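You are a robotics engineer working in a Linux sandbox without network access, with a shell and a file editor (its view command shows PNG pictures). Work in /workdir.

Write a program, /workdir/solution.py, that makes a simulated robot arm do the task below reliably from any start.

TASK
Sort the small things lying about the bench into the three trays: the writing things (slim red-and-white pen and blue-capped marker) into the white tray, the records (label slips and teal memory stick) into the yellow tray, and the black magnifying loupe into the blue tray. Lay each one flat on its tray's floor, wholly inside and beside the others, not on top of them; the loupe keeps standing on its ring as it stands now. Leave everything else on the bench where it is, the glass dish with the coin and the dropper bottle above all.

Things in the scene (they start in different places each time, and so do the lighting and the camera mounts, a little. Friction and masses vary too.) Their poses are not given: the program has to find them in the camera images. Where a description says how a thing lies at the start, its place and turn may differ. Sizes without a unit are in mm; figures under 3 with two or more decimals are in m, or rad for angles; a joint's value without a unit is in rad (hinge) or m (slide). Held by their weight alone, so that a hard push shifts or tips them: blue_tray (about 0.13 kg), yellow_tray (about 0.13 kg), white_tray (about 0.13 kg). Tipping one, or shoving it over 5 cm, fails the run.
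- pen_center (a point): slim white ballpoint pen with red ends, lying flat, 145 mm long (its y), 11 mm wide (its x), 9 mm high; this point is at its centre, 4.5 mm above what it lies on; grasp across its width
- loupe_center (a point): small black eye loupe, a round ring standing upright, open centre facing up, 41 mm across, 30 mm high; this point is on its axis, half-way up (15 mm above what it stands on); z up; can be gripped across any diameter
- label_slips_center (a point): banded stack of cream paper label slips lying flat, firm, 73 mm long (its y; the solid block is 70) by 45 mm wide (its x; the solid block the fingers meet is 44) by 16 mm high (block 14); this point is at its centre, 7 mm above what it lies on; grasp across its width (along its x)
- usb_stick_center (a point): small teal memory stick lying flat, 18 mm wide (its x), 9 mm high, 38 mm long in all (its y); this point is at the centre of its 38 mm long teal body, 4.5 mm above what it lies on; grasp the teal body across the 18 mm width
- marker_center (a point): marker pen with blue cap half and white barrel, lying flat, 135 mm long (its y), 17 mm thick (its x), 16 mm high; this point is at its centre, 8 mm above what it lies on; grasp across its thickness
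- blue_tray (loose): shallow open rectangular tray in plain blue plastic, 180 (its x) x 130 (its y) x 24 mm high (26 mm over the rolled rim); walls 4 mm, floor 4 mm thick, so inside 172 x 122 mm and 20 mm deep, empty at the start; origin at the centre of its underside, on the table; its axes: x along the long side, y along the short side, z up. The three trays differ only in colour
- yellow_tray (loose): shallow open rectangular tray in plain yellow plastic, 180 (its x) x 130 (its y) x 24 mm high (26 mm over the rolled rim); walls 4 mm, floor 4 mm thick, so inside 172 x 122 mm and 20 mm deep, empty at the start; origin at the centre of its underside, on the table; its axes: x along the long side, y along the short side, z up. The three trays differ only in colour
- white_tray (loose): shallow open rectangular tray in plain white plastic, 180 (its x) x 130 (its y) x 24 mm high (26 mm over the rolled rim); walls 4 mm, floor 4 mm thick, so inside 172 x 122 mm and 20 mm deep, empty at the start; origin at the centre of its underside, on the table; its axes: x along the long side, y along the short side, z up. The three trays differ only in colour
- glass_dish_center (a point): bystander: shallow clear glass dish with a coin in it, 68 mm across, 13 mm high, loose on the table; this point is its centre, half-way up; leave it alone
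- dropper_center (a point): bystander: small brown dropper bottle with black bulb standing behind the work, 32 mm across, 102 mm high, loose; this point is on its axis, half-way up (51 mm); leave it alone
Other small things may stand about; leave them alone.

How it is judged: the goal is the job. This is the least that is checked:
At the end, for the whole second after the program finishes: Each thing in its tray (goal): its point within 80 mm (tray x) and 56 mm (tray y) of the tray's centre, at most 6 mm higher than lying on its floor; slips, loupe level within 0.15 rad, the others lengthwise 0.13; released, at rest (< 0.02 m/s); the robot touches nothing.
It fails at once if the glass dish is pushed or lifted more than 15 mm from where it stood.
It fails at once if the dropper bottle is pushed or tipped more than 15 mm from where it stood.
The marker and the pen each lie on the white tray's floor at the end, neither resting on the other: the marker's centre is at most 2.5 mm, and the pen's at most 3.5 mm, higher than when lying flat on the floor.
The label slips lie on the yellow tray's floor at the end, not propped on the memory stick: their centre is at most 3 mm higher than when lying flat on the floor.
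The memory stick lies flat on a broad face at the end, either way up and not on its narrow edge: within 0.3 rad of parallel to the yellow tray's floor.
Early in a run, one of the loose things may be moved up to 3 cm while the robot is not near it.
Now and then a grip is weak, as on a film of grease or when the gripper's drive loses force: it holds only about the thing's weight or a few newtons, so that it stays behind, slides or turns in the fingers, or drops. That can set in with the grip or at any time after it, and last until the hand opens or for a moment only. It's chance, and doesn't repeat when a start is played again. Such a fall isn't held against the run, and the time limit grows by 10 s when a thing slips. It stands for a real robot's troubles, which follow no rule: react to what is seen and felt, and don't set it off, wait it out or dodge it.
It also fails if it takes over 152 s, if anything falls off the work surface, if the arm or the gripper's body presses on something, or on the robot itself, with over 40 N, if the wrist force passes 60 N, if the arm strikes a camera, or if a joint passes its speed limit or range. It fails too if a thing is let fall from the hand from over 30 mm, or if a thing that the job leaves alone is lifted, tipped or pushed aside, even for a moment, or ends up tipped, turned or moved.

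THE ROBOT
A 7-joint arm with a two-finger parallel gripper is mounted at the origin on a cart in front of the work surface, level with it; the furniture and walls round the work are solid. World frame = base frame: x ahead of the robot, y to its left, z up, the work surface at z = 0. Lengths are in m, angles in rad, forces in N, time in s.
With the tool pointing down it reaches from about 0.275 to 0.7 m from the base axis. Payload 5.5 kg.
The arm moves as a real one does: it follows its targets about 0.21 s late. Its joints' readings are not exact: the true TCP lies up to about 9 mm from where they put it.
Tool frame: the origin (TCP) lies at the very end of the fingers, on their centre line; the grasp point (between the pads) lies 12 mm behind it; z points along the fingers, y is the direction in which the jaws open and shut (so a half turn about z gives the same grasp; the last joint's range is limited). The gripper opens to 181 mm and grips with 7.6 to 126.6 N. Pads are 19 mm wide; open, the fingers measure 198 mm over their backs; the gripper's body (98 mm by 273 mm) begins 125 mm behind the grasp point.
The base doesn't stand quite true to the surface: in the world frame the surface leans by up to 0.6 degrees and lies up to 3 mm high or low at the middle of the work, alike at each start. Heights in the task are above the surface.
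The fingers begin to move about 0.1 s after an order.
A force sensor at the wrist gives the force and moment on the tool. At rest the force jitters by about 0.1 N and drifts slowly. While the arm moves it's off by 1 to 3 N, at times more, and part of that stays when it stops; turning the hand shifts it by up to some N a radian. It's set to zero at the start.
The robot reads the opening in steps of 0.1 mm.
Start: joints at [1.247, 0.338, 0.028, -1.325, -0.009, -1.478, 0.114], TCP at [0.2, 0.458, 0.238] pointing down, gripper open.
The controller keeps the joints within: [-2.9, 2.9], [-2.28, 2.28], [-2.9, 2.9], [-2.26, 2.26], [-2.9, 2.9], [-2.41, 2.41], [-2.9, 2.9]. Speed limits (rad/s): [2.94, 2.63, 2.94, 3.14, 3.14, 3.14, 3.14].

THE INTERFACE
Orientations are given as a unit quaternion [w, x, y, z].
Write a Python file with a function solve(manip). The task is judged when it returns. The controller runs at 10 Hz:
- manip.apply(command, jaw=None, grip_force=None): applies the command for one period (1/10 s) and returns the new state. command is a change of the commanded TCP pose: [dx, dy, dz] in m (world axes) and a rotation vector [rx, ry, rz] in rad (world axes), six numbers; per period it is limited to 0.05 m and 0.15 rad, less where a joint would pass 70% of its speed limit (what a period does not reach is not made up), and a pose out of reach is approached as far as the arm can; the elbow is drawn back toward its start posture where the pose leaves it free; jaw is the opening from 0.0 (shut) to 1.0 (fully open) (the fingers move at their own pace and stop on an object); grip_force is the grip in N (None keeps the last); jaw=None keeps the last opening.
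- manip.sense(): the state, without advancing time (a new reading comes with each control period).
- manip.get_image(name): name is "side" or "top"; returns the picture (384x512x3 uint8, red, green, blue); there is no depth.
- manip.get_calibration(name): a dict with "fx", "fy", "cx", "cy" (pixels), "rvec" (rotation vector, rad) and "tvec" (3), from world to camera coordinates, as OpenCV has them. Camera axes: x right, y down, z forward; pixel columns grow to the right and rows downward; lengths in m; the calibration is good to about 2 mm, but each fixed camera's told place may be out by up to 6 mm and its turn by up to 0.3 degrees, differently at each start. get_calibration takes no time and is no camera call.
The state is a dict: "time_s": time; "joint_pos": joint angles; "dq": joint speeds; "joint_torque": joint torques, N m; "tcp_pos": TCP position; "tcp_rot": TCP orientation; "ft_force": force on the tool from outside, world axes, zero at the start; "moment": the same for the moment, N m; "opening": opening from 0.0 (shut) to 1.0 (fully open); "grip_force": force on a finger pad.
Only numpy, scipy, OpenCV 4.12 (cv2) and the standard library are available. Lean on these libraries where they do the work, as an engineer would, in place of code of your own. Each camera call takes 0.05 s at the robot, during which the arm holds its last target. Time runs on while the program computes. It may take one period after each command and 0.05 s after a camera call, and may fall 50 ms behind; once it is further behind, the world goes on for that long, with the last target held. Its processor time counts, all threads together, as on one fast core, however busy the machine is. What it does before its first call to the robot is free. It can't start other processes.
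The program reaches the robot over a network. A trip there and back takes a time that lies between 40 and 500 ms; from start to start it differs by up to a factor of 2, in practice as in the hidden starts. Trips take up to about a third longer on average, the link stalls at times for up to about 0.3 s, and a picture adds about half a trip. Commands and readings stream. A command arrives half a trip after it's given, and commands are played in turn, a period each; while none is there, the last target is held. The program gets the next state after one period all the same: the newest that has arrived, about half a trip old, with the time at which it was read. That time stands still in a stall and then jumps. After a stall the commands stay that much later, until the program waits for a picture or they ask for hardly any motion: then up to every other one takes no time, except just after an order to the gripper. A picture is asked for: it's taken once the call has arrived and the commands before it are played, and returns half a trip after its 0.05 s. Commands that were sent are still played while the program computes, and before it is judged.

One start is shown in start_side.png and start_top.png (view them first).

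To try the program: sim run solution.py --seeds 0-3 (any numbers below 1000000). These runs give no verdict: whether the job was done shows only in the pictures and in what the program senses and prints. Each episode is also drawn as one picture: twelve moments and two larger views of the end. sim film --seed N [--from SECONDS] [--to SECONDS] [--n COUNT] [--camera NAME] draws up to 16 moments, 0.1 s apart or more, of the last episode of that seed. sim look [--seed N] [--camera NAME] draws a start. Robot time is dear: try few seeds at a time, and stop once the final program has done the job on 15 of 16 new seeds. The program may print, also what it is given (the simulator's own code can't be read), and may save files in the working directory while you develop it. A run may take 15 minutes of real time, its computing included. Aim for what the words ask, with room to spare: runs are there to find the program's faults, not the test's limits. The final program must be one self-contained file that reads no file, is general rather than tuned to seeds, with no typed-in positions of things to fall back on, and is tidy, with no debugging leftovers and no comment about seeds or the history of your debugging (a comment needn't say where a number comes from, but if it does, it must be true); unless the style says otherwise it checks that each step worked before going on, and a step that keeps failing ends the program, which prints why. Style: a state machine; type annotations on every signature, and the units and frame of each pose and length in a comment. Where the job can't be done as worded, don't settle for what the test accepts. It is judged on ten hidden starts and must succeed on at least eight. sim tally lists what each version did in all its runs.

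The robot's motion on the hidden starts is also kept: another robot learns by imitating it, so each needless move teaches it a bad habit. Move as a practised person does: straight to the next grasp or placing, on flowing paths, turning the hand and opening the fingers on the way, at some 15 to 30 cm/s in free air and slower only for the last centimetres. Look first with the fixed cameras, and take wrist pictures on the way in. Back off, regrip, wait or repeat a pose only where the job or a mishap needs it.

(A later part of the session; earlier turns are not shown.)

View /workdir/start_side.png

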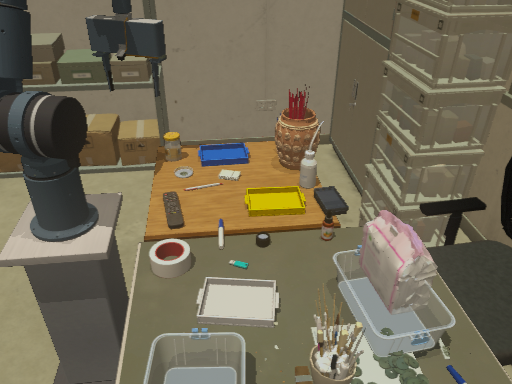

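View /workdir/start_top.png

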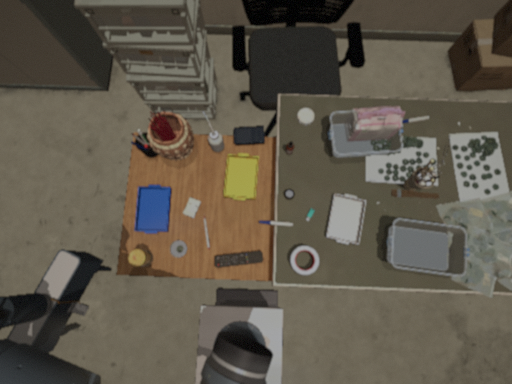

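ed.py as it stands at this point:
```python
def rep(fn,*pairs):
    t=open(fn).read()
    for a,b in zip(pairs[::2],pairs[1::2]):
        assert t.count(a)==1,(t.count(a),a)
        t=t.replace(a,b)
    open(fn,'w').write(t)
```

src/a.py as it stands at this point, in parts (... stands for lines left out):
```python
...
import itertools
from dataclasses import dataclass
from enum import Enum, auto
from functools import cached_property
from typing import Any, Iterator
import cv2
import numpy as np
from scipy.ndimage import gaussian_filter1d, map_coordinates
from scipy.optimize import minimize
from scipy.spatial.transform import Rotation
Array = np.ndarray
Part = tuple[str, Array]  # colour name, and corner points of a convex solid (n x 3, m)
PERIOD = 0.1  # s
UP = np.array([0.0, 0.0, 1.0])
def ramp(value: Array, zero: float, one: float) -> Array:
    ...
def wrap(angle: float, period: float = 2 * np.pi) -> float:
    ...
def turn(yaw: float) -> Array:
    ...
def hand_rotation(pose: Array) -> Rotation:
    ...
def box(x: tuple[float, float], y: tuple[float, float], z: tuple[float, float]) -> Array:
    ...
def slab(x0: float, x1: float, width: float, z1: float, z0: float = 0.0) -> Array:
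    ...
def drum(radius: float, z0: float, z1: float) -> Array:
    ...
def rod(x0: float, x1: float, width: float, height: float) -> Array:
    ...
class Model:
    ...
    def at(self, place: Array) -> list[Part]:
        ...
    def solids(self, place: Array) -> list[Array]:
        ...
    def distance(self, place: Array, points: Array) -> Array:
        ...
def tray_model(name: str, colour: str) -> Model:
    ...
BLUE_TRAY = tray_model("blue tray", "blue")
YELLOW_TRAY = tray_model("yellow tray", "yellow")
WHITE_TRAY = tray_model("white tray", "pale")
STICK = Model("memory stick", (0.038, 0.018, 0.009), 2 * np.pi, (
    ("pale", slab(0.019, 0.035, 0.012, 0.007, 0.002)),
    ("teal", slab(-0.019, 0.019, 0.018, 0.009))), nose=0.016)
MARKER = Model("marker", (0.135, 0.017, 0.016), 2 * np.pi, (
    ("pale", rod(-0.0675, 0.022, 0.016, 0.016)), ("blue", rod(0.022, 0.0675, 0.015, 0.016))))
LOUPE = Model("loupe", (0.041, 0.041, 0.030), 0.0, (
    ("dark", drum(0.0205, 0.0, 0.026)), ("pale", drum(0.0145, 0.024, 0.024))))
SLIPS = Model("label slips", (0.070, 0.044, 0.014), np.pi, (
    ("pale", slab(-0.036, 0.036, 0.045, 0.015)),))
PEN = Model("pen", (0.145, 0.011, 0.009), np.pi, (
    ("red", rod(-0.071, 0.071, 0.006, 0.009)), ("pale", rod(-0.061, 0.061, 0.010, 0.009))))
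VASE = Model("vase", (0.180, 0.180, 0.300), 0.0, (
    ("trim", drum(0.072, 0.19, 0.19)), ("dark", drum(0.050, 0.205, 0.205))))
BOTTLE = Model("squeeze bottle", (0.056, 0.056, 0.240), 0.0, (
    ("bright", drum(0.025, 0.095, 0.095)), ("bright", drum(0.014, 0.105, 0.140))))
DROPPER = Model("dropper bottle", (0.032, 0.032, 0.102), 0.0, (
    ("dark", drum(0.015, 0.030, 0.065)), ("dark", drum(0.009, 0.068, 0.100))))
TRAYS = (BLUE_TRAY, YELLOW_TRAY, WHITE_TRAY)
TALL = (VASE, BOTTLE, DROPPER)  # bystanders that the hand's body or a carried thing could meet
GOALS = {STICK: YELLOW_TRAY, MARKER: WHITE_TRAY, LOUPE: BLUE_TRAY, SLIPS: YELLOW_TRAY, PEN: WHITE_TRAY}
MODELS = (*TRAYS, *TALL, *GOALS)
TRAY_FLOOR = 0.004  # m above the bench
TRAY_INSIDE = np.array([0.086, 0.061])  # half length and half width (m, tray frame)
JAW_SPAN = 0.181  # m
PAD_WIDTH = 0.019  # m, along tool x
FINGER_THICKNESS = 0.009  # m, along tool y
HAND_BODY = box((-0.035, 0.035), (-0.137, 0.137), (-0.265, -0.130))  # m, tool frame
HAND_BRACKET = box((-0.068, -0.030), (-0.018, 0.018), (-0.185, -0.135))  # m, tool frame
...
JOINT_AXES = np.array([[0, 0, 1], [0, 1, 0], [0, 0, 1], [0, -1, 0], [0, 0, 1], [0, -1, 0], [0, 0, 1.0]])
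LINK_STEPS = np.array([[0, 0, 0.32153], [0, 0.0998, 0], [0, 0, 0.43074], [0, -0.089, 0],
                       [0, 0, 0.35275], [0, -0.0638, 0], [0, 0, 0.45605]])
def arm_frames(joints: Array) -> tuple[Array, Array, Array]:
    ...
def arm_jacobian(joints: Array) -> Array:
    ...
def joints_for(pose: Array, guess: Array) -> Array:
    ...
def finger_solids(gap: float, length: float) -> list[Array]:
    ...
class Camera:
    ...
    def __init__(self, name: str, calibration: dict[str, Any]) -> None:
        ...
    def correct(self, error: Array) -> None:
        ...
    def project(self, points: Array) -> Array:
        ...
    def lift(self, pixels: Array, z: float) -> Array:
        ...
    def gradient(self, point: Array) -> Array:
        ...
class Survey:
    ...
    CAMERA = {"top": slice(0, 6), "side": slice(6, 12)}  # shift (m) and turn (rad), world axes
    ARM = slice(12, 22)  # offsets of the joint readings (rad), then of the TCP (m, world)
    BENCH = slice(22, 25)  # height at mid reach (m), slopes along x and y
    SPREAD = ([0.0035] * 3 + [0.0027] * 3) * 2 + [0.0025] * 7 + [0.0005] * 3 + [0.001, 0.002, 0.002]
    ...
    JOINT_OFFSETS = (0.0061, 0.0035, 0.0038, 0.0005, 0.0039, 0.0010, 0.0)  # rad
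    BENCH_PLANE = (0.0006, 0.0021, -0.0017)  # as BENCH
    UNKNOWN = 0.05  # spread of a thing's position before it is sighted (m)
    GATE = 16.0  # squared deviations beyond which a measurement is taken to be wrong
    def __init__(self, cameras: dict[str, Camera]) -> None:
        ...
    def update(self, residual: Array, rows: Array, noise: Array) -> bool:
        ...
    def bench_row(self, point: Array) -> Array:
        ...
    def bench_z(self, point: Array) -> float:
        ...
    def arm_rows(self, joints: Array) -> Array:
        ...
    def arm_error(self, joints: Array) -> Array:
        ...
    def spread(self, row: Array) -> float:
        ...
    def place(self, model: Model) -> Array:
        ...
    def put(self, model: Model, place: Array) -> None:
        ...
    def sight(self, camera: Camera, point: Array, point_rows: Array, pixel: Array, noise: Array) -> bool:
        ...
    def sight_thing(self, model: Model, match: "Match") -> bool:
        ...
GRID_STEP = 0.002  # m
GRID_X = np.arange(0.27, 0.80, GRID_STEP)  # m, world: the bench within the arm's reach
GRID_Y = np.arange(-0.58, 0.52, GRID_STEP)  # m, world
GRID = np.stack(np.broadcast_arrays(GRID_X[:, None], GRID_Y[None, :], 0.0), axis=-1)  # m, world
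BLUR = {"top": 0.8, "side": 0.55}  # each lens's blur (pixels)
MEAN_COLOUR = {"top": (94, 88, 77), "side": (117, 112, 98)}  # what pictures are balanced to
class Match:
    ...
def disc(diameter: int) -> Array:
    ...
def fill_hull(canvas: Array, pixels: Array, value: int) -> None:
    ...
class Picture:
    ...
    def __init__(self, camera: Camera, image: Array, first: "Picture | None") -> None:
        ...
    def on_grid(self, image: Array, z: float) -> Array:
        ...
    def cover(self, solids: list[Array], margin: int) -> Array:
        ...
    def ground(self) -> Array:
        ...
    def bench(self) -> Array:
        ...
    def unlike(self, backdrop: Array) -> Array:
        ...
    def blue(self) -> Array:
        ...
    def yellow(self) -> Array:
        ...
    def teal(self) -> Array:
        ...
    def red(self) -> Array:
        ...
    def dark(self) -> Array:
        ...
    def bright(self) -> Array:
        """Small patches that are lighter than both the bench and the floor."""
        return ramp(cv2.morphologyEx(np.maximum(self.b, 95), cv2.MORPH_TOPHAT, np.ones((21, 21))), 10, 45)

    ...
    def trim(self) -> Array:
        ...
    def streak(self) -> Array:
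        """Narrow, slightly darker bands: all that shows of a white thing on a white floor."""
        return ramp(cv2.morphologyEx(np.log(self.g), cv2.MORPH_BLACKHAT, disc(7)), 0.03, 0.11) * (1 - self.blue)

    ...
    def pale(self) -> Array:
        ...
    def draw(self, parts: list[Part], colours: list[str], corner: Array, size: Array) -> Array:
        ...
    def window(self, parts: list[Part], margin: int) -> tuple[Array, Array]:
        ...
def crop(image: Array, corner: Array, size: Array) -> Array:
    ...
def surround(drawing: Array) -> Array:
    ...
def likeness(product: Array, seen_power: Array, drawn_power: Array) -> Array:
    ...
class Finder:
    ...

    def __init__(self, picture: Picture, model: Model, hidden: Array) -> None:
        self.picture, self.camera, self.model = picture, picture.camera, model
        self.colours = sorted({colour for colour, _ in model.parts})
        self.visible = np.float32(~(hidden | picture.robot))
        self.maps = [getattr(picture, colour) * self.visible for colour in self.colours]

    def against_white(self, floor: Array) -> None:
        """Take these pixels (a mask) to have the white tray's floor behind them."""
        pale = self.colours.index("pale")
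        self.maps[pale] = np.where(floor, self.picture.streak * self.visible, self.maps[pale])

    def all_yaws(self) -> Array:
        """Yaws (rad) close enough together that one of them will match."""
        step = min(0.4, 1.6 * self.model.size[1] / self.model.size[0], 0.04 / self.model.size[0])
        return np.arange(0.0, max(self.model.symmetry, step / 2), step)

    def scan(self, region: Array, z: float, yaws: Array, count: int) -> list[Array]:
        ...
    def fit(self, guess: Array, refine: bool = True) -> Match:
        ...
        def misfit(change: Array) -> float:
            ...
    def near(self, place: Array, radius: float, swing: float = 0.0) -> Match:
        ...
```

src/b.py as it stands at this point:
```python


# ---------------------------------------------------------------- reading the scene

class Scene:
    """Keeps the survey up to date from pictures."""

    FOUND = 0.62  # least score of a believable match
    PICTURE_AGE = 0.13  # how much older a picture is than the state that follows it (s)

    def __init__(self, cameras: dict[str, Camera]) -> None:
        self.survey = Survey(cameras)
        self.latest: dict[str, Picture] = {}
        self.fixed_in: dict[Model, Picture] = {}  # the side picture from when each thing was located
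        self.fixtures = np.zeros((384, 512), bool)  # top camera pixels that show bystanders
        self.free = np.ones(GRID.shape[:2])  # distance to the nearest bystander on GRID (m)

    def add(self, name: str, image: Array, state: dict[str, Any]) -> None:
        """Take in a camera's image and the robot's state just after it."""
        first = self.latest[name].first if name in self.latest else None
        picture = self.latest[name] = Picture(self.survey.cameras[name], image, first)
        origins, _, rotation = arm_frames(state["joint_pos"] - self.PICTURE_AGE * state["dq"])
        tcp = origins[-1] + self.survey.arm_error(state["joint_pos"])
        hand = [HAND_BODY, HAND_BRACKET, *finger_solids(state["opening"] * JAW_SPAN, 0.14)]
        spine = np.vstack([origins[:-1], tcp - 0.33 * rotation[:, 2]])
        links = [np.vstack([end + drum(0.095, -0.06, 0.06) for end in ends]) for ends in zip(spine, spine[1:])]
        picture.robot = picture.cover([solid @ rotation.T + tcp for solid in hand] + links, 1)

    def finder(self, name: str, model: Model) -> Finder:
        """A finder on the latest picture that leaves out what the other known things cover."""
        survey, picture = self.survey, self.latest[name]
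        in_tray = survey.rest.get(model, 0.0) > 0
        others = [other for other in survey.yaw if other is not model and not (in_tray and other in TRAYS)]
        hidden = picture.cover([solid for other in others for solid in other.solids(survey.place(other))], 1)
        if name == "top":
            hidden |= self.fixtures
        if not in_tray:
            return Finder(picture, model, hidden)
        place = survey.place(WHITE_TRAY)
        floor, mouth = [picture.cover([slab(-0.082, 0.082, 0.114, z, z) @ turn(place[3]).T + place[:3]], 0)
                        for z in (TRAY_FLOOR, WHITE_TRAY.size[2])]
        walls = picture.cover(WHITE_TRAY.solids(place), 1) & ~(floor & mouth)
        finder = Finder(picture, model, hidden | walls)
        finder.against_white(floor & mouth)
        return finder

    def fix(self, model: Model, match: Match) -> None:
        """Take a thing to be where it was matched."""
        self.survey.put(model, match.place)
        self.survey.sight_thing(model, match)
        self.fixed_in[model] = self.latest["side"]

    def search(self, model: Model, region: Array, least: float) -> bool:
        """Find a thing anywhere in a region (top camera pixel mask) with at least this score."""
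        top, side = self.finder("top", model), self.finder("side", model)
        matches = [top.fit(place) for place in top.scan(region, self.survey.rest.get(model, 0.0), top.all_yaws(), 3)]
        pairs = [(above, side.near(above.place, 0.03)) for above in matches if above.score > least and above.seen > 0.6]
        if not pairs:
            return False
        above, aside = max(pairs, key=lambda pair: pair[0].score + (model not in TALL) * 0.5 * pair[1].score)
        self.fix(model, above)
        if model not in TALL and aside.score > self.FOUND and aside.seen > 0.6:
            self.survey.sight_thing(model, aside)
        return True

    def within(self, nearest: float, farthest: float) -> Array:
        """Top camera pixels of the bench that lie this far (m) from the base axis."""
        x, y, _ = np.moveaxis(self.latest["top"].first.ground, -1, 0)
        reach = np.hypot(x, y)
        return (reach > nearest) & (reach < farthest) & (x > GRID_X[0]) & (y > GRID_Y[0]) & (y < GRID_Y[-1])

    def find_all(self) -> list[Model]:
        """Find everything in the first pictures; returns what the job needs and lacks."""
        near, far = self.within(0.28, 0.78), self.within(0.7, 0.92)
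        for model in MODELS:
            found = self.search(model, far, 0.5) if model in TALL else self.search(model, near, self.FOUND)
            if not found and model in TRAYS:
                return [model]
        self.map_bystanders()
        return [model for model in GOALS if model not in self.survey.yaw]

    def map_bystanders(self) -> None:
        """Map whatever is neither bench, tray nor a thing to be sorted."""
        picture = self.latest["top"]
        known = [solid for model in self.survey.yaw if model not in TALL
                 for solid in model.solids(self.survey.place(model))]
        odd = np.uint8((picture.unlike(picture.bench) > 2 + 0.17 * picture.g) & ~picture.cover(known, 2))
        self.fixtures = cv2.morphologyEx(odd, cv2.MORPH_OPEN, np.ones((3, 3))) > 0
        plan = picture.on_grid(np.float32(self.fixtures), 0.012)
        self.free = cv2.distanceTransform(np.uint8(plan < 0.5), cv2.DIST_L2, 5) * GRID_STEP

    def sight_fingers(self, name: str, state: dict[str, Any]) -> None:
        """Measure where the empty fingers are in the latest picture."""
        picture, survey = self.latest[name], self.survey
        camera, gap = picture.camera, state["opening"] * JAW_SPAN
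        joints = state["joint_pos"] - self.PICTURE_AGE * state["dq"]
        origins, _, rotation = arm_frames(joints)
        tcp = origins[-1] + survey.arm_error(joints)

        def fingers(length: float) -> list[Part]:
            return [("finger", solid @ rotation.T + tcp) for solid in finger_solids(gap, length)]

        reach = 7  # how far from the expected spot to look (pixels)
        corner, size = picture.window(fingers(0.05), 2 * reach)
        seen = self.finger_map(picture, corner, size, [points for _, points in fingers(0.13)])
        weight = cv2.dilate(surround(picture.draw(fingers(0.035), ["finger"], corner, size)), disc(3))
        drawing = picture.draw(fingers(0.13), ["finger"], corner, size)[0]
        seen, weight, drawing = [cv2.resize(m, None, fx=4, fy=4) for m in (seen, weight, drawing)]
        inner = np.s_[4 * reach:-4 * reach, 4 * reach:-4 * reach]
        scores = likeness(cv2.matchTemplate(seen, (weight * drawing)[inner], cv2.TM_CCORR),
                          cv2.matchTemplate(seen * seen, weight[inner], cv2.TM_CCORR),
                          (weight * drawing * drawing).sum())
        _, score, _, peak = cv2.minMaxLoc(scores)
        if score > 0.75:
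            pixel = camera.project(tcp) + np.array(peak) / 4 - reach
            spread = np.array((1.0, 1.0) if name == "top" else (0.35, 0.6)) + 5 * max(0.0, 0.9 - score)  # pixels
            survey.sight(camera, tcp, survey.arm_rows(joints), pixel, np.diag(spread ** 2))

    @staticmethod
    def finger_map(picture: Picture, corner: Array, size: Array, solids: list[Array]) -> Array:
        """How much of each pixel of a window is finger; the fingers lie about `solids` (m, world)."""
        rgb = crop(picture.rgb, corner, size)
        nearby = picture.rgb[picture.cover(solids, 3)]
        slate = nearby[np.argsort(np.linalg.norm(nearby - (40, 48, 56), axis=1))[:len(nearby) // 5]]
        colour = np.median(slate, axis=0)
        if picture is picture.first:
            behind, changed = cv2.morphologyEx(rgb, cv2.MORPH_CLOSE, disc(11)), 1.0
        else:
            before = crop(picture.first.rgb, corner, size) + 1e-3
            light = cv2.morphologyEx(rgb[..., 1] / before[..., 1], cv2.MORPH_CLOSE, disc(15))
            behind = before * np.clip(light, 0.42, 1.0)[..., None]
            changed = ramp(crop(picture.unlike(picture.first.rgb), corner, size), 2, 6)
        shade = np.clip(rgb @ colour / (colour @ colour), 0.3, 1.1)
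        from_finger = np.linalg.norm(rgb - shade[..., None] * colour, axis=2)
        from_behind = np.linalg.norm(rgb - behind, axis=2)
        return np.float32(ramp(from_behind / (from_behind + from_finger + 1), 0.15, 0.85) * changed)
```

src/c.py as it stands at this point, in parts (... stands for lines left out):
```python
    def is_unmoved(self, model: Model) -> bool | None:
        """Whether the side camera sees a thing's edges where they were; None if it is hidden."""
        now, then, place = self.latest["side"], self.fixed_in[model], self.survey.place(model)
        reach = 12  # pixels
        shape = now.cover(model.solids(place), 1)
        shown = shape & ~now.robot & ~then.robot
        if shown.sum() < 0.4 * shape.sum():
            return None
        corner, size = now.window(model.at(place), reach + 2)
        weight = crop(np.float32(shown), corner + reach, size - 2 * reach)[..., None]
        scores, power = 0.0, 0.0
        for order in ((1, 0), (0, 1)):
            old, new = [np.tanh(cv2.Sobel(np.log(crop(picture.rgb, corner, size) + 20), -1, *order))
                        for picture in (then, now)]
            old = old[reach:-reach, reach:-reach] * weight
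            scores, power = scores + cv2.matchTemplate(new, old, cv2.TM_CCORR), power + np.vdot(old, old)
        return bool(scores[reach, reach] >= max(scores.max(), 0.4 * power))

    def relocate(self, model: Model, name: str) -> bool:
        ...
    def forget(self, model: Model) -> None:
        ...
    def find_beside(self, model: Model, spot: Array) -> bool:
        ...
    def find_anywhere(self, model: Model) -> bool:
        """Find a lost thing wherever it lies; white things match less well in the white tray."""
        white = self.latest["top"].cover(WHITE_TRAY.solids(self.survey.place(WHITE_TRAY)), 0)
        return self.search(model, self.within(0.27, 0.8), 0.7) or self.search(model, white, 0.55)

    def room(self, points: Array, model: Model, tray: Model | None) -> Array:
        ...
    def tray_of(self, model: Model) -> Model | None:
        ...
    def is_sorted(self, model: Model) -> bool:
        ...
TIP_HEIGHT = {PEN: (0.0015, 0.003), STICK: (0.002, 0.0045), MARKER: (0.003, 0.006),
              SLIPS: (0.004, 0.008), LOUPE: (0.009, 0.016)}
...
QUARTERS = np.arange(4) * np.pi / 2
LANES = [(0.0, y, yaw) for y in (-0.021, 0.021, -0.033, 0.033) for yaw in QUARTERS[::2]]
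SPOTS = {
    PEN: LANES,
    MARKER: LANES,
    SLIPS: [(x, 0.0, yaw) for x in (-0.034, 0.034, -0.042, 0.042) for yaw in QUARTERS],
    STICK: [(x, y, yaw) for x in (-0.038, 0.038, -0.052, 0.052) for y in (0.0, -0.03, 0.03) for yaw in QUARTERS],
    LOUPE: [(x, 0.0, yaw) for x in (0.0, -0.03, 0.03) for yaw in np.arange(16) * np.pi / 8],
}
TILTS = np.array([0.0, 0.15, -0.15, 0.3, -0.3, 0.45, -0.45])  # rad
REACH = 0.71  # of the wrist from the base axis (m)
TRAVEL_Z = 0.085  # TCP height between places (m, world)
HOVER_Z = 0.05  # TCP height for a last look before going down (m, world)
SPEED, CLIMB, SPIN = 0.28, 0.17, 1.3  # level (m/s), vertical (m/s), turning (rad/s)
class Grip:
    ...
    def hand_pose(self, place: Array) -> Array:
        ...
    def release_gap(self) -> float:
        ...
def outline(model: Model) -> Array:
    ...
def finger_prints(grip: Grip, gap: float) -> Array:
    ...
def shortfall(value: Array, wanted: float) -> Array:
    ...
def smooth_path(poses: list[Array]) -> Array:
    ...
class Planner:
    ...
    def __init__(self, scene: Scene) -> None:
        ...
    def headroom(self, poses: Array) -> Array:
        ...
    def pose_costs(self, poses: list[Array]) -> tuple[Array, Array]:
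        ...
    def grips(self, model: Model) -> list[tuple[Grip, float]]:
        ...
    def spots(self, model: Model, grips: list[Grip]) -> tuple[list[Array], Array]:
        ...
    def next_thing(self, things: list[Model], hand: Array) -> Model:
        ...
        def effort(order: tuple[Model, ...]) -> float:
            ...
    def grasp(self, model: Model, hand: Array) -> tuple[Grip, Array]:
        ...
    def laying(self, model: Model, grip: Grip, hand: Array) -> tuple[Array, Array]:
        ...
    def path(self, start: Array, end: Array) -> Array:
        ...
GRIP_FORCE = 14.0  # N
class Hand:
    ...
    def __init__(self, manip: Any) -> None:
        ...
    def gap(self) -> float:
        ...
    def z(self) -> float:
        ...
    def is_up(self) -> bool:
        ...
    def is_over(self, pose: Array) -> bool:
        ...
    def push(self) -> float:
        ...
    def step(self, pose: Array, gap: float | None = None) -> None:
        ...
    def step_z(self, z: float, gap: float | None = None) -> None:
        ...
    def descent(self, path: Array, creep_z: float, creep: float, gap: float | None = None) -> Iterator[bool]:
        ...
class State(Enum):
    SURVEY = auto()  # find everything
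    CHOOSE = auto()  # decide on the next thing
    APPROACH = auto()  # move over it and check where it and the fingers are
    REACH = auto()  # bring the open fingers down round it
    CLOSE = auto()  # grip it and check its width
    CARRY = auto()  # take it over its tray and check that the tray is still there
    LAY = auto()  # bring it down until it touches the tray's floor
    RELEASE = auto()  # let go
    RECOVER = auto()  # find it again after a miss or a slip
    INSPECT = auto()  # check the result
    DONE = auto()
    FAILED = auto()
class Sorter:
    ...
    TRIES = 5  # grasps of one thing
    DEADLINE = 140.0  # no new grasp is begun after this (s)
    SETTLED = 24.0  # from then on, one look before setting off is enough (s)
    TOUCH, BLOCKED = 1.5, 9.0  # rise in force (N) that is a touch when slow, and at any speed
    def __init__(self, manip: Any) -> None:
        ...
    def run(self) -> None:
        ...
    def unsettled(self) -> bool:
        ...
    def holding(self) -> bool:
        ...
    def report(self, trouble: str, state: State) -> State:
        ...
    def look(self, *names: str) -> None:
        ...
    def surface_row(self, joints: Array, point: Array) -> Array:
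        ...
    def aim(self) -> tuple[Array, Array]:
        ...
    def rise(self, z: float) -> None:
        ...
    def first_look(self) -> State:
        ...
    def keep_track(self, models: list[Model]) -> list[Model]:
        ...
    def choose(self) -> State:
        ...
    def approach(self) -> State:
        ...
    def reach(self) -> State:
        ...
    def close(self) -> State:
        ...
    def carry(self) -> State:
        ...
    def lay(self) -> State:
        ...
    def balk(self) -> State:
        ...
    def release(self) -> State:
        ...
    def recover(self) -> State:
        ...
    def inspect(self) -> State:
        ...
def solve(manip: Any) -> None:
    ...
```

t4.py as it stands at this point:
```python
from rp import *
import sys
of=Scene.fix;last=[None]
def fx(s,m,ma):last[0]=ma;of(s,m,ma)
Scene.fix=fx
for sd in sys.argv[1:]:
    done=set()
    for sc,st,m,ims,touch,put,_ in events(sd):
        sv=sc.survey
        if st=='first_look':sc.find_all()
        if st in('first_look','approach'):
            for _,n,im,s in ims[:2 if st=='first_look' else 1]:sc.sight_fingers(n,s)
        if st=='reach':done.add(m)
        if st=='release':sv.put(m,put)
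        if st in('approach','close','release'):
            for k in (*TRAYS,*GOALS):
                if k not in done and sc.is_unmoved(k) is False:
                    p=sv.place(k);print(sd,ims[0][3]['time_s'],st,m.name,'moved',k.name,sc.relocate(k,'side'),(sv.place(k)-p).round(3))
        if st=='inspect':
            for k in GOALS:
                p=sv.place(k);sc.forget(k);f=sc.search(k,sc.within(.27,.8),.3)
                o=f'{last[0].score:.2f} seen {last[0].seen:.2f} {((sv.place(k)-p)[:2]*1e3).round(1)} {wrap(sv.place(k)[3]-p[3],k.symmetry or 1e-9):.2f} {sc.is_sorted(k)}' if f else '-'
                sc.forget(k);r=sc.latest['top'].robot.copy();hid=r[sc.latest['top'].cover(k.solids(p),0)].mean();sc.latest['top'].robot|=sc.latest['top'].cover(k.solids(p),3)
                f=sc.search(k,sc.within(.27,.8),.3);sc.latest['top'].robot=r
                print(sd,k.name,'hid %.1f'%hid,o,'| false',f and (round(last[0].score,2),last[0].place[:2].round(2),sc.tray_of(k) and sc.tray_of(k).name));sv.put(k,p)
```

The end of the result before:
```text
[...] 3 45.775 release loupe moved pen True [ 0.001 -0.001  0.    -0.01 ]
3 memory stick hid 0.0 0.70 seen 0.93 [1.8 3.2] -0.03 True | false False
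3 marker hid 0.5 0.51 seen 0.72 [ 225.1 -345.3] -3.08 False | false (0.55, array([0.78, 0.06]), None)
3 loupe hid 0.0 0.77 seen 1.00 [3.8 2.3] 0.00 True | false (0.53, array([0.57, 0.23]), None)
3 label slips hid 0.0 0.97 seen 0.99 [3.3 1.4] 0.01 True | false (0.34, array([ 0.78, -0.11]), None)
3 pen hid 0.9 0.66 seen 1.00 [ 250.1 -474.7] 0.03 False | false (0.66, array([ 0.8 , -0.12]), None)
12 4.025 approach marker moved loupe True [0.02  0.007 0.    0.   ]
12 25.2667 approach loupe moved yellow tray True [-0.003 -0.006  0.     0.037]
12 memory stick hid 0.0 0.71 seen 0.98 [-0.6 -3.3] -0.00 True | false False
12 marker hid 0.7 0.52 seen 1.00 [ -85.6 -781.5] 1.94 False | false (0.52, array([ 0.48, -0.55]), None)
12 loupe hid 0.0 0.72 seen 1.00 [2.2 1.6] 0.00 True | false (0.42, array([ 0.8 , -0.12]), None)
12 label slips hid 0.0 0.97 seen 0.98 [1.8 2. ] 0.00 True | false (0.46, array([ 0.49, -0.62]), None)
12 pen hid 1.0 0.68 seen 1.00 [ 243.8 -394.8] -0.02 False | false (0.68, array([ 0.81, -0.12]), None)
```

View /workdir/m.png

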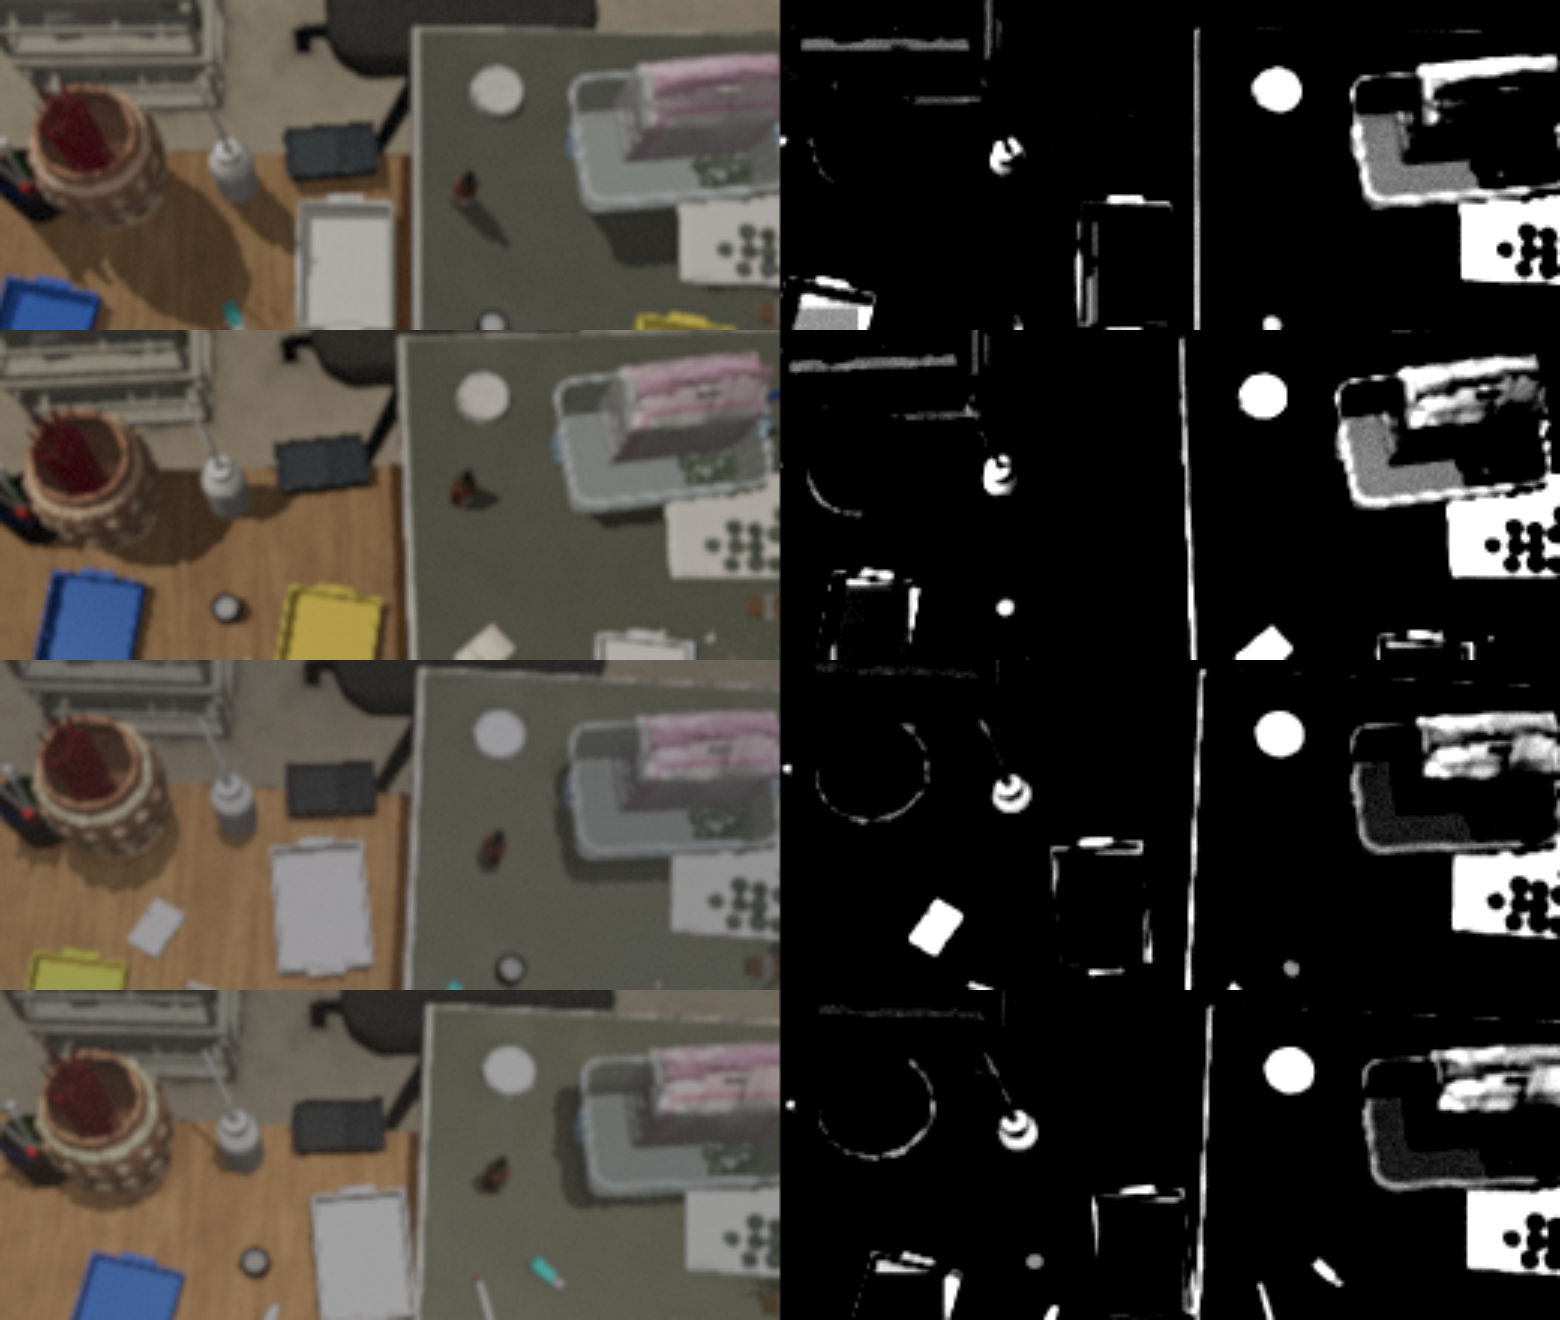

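```bash
cd /workdir; python3 - <<'E'
from ed import rep
rep('src/a.py','''        return ramp(cv2.morphologyEx(np.maximum(self.b, 95), cv2.MORPH_TOPHAT, np.ones((21, 21))), 10, 45)
''','''        light = ramp(np.minimum(self.b, self.r), 103, 130)
        _, labels, stats, _ = cv2.connectedComponentsWithStats(np.uint8(light > 0.2))
        return light * (stats[:, 2:4].max(axis=1) < 45)[labels]
''','''    def against_white(self, floor: Array) -> None:
        """Take these pixels (a mask) to have the white tray's floor behind them."""
        pale = self.colours.index("pale")
        self.maps[pale] = np.where(floor, self.picture.streak * self.visible, self.maps[pale])
''','''    def discount(self, static: Array) -> None:
        """Ignore the colours that these pixels (a mask) already had at the start."""
        for i, colour in enumerate(self.colours):
            self.maps[i] = np.maximum(self.maps[i] - getattr(self.picture.first, colour) * static, 0)

    def against_white(self, tray: Array, floor: Array) -> None:
        """Look for streaks in place of white in the white tray, given its pixels and its floor's."""
        pale = self.colours.index("pale")
        streaks = np.maximum(self.picture.streak - cv2.dilate(self.picture.first.streak, disc(3)), 0)
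        self.maps[pale] = np.where(tray, streaks * floor * self.visible, self.maps[pale])
''','''        return ramp(cv2.morphologyEx(np.log(self.g), cv2.MORPH_BLACKHAT, disc(7)), 0.03, 0.11) * (1 - self.blue)''',
'''        bands = ramp(cv2.morphologyEx(np.log(self.g), cv2.MORPH_BLACKHAT, disc(7)), 0.025, 0.08)
        return bands * (1 - cv2.dilate(np.maximum(self.blue, self.teal), disc(5)))''')
rep('src/b.py','''        if not in_tray:
            return Finder(picture, model, hidden)
        place = survey.place(WHITE_TRAY)
        floor, mouth = [picture.cover([slab(-0.082, 0.082, 0.114, z, z) @ turn(place[3]).T + place[:3]], 0)
                        for z in (TRAY_FLOOR, WHITE_TRAY.size[2])]
        walls = picture.cover(WHITE_TRAY.solids(place), 1) & ~(floor & mouth)
        finder = Finder(picture, model, hidden | walls)
        finder.against_white(floor & mouth)
        return finder
''','''        finder = Finder(picture, model, hidden)
        if name in self.static:
            finder.discount(self.static[name])
        if in_tray:
            place = survey.place(WHITE_TRAY)
            floor, mouth = [picture.cover([slab(-0.082, 0.082, 0.114, z, z) @ turn(place[3]).T + place[:3]], 0)
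                            for z in (TRAY_FLOOR, WHITE_TRAY.size[2])]
            finder.against_white(picture.cover(WHITE_TRAY.solids(place), 1), floor & mouth)
        return finder
''','''        self.fixtures = np.zeros''','''        self.static: dict[str, Array] = {}  # each camera's pixels that showed no tray or thing to sort at first
        self.fixtures = np.zeros''',
'''        odd = np.uint8((picture.unlike(picture.bench) > 2 + 0.17 * picture.g) & ~picture.cover(known, 2))
''','''        self.static = {name: ~view.cover(known, 2) for name, view in self.latest.items()}
        odd = np.uint8((picture.unlike(picture.bench) > 2 + 0.17 * picture.g) & self.static["top"])
''','''        scores, power = 0.0, 0.0
''','''        product, new_power, old_power = 0.0, 0.0, 0.0
''','''            scores, power = scores + cv2.matchTemplate(new, old, cv2.TM_CCORR), power + np.vdot(old, old)
        return bool(scores[reach, reach] >= max(scores.max(), 0.4 * power))
''','''            product += cv2.matchTemplate(new, old, cv2.TM_CCORR)
            new_power += cv2.matchTemplate(np.square(new).sum(axis=2), weight, cv2.TM_CCORR)
            old_power += np.vdot(old, old)
        scores = likeness(product, new_power, old_power)
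        self.dbg=(scores[reach, reach].round(2),scores.max().round(2))
        return bool(scores[reach, reach] > max(0.9 * scores.max(), 0.25))
''','self.within(0.27, 0.8), 0.7) or self.search(model, white, 0.55)','self.within(0.27, 0.8), self.FOUND) or self.search(model, trays, 0.52)',
'''white things match less well in the white tray."""
        white = self.latest["top"].cover(WHITE_TRAY.solids(self.survey.place(WHITE_TRAY)), 0)''','''things match less well in the trays."""
        trays = self.latest["top"].cover([tray.solids(self.survey.place(tray))[0] for tray in TRAYS], 0)''')
rep('t4.py',"if k not in done and sc.is_unmoved(k) is False:","u=None if k in done else sc.is_unmoved(k)\n                if u and sc.dbg[0]<.6:print('  weak',sd,k.name,sc.dbg)\n                if u is False:","'moved',k.name,","'moved',k.name,sc.dbg,")
E
export OMP_NUM_THREADS=1; python3 t4.py 0 1 2 3 12; sed -i '/self.dbg/d' src/b.py; python3 tv.py | grep -o 'sque ...\|\[\[.*' | paste - -; python3 t2.py 0 1 2 3 12 >/dev/null; python3 t3.py | grep -A7 '+arm'
```

```text
0 15.775 approach memory stick moved memory stick True [-0.001 -0.001  0.    -0.039]
0 34.8167 approach label slips moved label slips True [-0.001 -0.001 -0.    -0.004]
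sque .91	[[0.794, 0.31], [0.799, 0.136], [0.758, -0.212]]
sque .90	[[0.792, 0.311], [0.798, 0.134], [0.779, -0.193]]
sque .84	[[0.797, 0.315], [0.802, 0.142], [0.79, -0.197]]
sque .93	[[0.793, 0.308], [0.8, 0.134], [0.754, -0.169]]
sque .92	[[0.787, 0.304], [0.794, 0.13], [0.803, -0.175]]
sque .91	[[0.788, 0.305], [0.795, 0.131], [0.735, -0.214]]
sque .88	[[0.795, 0.314], [0.8, 0.139], [0.754, -0.223]]
sque .89	[[0.79, 0.313], [0.796, 0.138], [0.77, -0.18]]
sque .91	[[0.792, 0.308], [0.797, 0.132], [0.719, -0.179]]
sque .88	[[0.794, 0.311], [0.802, 0.136], [0.759, -0.204]]
sque .94	[[0.791, 0.312], [0.797, 0.136], [0.766, -0.177]]
sque .76	[[0.788, 0.311], [0.799, 0.14], [0.774, -0.185]]
sque .90	[[0.791, 0.313], [0.797, 0.138], [0.782, -0.205]]
sque .92	[[0.795, 0.314], [0.801, 0.137], [0.798, -0.184]]
sque .93	[[0.788, 0.315], [0.796, 0.139], [0.752, -0.19]]
sque .87	[[0.791, 0.313], [0.795, 0.136], [0.765, -0.211]]
+arm 3682.1 [0.89 0.79 0.11 0.19 0.72 0.74 0.87 0.25]
[ 0.    0.    0.    0.    0.    0.    0.    0.    0.    0.    0.    0.    5.96  3.51  4.1   0.5   3.61  1.03  0.    0.    0.    0.    0.53  2.11 -1.71 -0.92 -0.05  0.06 -0.27 -0.01]
[0.49 1.1  0.16 0.43 0.4  0.32 0.19 0.02]
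    [-0.1 -0.   0.1 -0.1  0.1] [0.3 0.2 0.1 0.1 0.1]
    [-0.1  0.3  0.1 -0.  -0. ] [0.3 0.2 0.2 0.1 0.1]
    [-0.1 -0.2  0.2  0.   0.2] [0.3 0.2 0.1 0.1 0.1]
    [-0.3  0.3  0.1 -0.1 -0.2] [0.3 0.2 0.2 0.2 0.1]
    [-0.   0.1  0.1 -0.   0.2] [0.3 0.2 0.2 0.2 0.1]
Traceback (most recent call last):
  File "<stdin>", line 23, in <module>
  File "/workdir/ed.py", line 4, in rep
    assert t.count(a)==1,(t.count(a),a)
           ^^^^^^^^^^^^^
AssertionError: (0, '        scores, power = 0.0, 0.0\n')
Traceback (most recent call last):
  File "/workdir/t4.py", line 21, in <module>
    p=sv.place(k);sc.forget(k);f=sc.search(k,sc.within(.27,.8),.3)
                                 ~~~~~~~~~^^^^^^^^^^^^^^^^^^^^^^^^
  File "<string>", line 636, in search
  File "<string>", line 625, in finder
TypeError: Finder.against_white() missing 1 required positional argument: 'floor'
```

```bash
cd /workdir; cat src/a.py src/b.py src/c.py > solution.py; rm src/[abc].py
sed -i "s#^exec(.*#exec(open('solution.py').read())#" rp.py tv.py
sed -i "s#^src=.*#src=open('solution.py').read()#; /^open('solution.py','w')/d" run.py
python3 - <<'E'
from ed import rep
rep('solution.py','''        if not in_tray:
            return Finder(picture, model, hidden)
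        place = survey.place(WHITE_TRAY)
        floor, mouth = [picture.cover([slab(-0.082, 0.082, 0.114, z, z) @ turn(place[3]).T + place[:3]], 0)
                        for z in (TRAY_FLOOR, WHITE_TRAY.size[2])]
        walls = picture.cover(WHITE_TRAY.solids(place), 1) & ~(floor & mouth)
        finder = Finder(picture, model, hidden | walls)
        finder.against_white(floor & mouth)
        return finder
''','''        finder = Finder(picture, model, hidden)
        if name in self.static:
            finder.discount(self.static[name])
        if in_tray:
            place = survey.place(WHITE_TRAY)
            floor, mouth = [picture.cover([slab(-0.082, 0.082, 0.114, z, z) @ turn(place[3]).T + place[:3]], 0)
                            for z in (TRAY_FLOOR, WHITE_TRAY.size[2])]
            finder.against_white(picture.cover(WHITE_TRAY.solids(place), 1), floor & mouth)
        return finder
''','''        self.fixtures = np.zeros''','''        self.static: dict[str, Array] = {}  # each camera's pixels that showed no tray or thing to sort at first
        self.fixtures = np.zeros''',
'''        odd = np.uint8((picture.unlike(picture.bench) > 2 + 0.17 * picture.g) & ~picture.cover(known, 2))
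''','''        self.static = {name: ~view.cover(known, 2) for name, view in self.latest.items()}
        odd = np.uint8((picture.unlike(picture.bench) > 2 + 0.17 * picture.g) & self.static["top"])
''','''        scores, power = 0.0, 0.0
''','''        product, new_power, old_power = 0.0, 0.0, 0.0
''','''            scores, power = scores + cv2.matchTemplate(new, old, cv2.TM_CCORR), power + np.vdot(old, old)
        return bool(scores[reach, reach] >= max(scores.max(), 0.4 * power))
''','''            product += cv2.matchTemplate(new, old, cv2.TM_CCORR)
            new_power += cv2.matchTemplate(np.square(new).sum(axis=2), weight, cv2.TM_CCORR)
            old_power += np.vdot(old, old)
        scores = likeness(product, new_power, old_power)
        self.dbg=(scores[reach, reach].round(2),scores.max().round(2))
        return bool(scores[reach, reach] > max(0.9 * scores.max(), 0.25))
''','self.within(0.27, 0.8), 0.7) or self.search(model, white, 0.55)','self.within(0.27, 0.8), self.FOUND) or self.search(model, trays, 0.52)',
'''white things match less well in the white tray."""
        white = self.latest["top"].cover(WHITE_TRAY.solids(self.survey.place(WHITE_TRAY)), 0)''','''things match less well in the trays."""
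        trays = self.latest["top"].cover([tray.solids(self.survey.place(tray))[0] for tray in TRAYS], 0)''')
rep('t4.py',"if k not in done and sc.is_unmoved(k) is False:","u=None if k in done else sc.is_unmoved(k)\n                if u and sc.dbg[0]<.6:print('  weak',sd,k.name,*sc.dbg)\n                if u is False:","'moved',k.name,","'moved',k.name,*sc.dbg,")
E
export OMP_NUM_THREADS=1; python3 t4.py 0 1 2 3 12; sed -i '/self.dbg/d' solution.py
```

```text
  weak 0 white tray 0.46 0.46
  weak 0 label slips 0.58 0.64
  weak 0 yellow tray 0.5 0.5
  weak 0 white tray 0.42 0.42
0 memory stick hid 0.0 0.69 seen 1.00 [-0.   0.9] -0.09 True | false False
0 marker hid 1.0 0.51 seen 0.96 [  76.9 -882.6] -3.13 False | false (0.51, array([ 0.59, -0.47]), None)
0 loupe hid 0.0 0.71 seen 1.00 [ 4.  -0.5] 0.00 True | false (0.55, array([0.44, 0.3 ]), None)
0 label slips hid 0.0 0.97 seen 1.00 [-1.3  3.1] 0.03 True | false False
0 pen hid 1.0 0.34 seen 1.00 [  81.3 -822.9] 1.44 False | false (0.34, array([ 0.59, -0.45]), None)
  weak 1 white tray 0.49 0.49
  weak 1 white tray 0.39 0.39
1 27.5 approach memory stick moved yellow tray 0.57 0.71 True [-0.002 -0.002  0.    -0.027]
  weak 1 white tray 0.59 0.59
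1 memory stick hid 0.0 0.67 seen 1.00 [0.6 1. ] 0.06 True | false False
1 marker hid 0.9 0.47 seen 0.85 [ 188.8 -456.7] 0.06 False | false (0.47, array([ 0.75, -0.04]), None)
1 loupe hid 0.0 0.77 seen 1.00 [1.3 2.4] 0.00 True | false (0.44, array([ 0.47, -0.11]), None)
1 label slips hid 0.0 0.97 seen 1.00 [1.  0.8] -0.06 True | false False
1 pen hid 0.6 - | false (0.58, array([ 0.63, -0.08]), None)
2 3.8083 approach marker moved blue tray 0.22 0.79 True [ 0.009  0.03  -0.     0.014]
  weak 2 white tray 0.56 0.56
  weak 2 white tray 0.56 0.56
  weak 2 white tray 0.56 0.56
  weak 2 white tray 0.57 0.57
  weak 2 yellow tray 0.56 0.56
  weak 2 yellow tray 0.54 0.54
2 memory stick hid 0.0 0.60 seen 0.90 [-4.5 -1.6] -0.10 False | false False
2 marker hid 0.0 0.73 seen 1.00 [ 7.  -3.7] -0.03 True | false False
2 loupe hid 0.9 0.52 seen 1.00 [  13.5 -255.8] 0.00 False | false (0.52, array([0.63, 0.09]), None)
2 label slips hid 0.0 0.95 seen 0.97 [-1.3 -2.5] 0.05 True | false False
2 pen hid 0.0 0.91 seen 1.00 [-15.7  -1.1] -0.01 False | false False
  weak 3 white tray 0.39 0.39
3 14.6167 release marker moved pen -0.1 0.9 True [-0.021  0.003 -0.     0.003]
  weak 3 white tray 0.53 0.53
  weak 3 white tray 0.37 0.37
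3 memory stick hid 0.0 0.70 seen 0.93 [1.8 3.2] -0.03 True | false False
3 marker hid 0.5 - | false (0.55, array([0.78, 0.06]), None)
3 loupe hid 0.0 0.77 seen 1.00 [3.8 2.3] 0.00 True | false (0.53, array([0.57, 0.23]), None)
3 label slips hid 0.0 0.97 seen 0.99 [3.3 1.5] 0.01 True | false False
3 pen hid 0.9 0.44 seen 1.00 [  91.3 -408.7] 0.01 False | false (0.39, array([ 0.77, -0.01]), None)
12 4.025 approach marker moved loupe 0.06 0.86 True [0.02  0.007 0.    0.   ]
  weak 12 yellow tray 0.59 0.65
  weak 12 yellow tray 0.59 0.65
12 43.8833 release label slips moved yellow tray 0.47 0.56 True [-0.003 -0.006  0.     0.033]
12 memory stick hid 0.0 0.71 seen 0.98 [-0.6 -3.3] -0.00 True | false False
12 marker hid 0.7 - | false (0.46, array([ 0.4 , -0.54]), None)
12 loupe hid 0.0 0.72 seen 1.00 [2.2 1.6] 0.00 True | false False
12 label slips hid 0.0 0.97 seen 0.98 [1.8 2. ] 0.00 True | false False
12 pen hid 1.0 0.48 seen 1.00 [-104.1 -802.2] -0.13 False | false (0.48, array([ 0.46, -0.53]), None)
```

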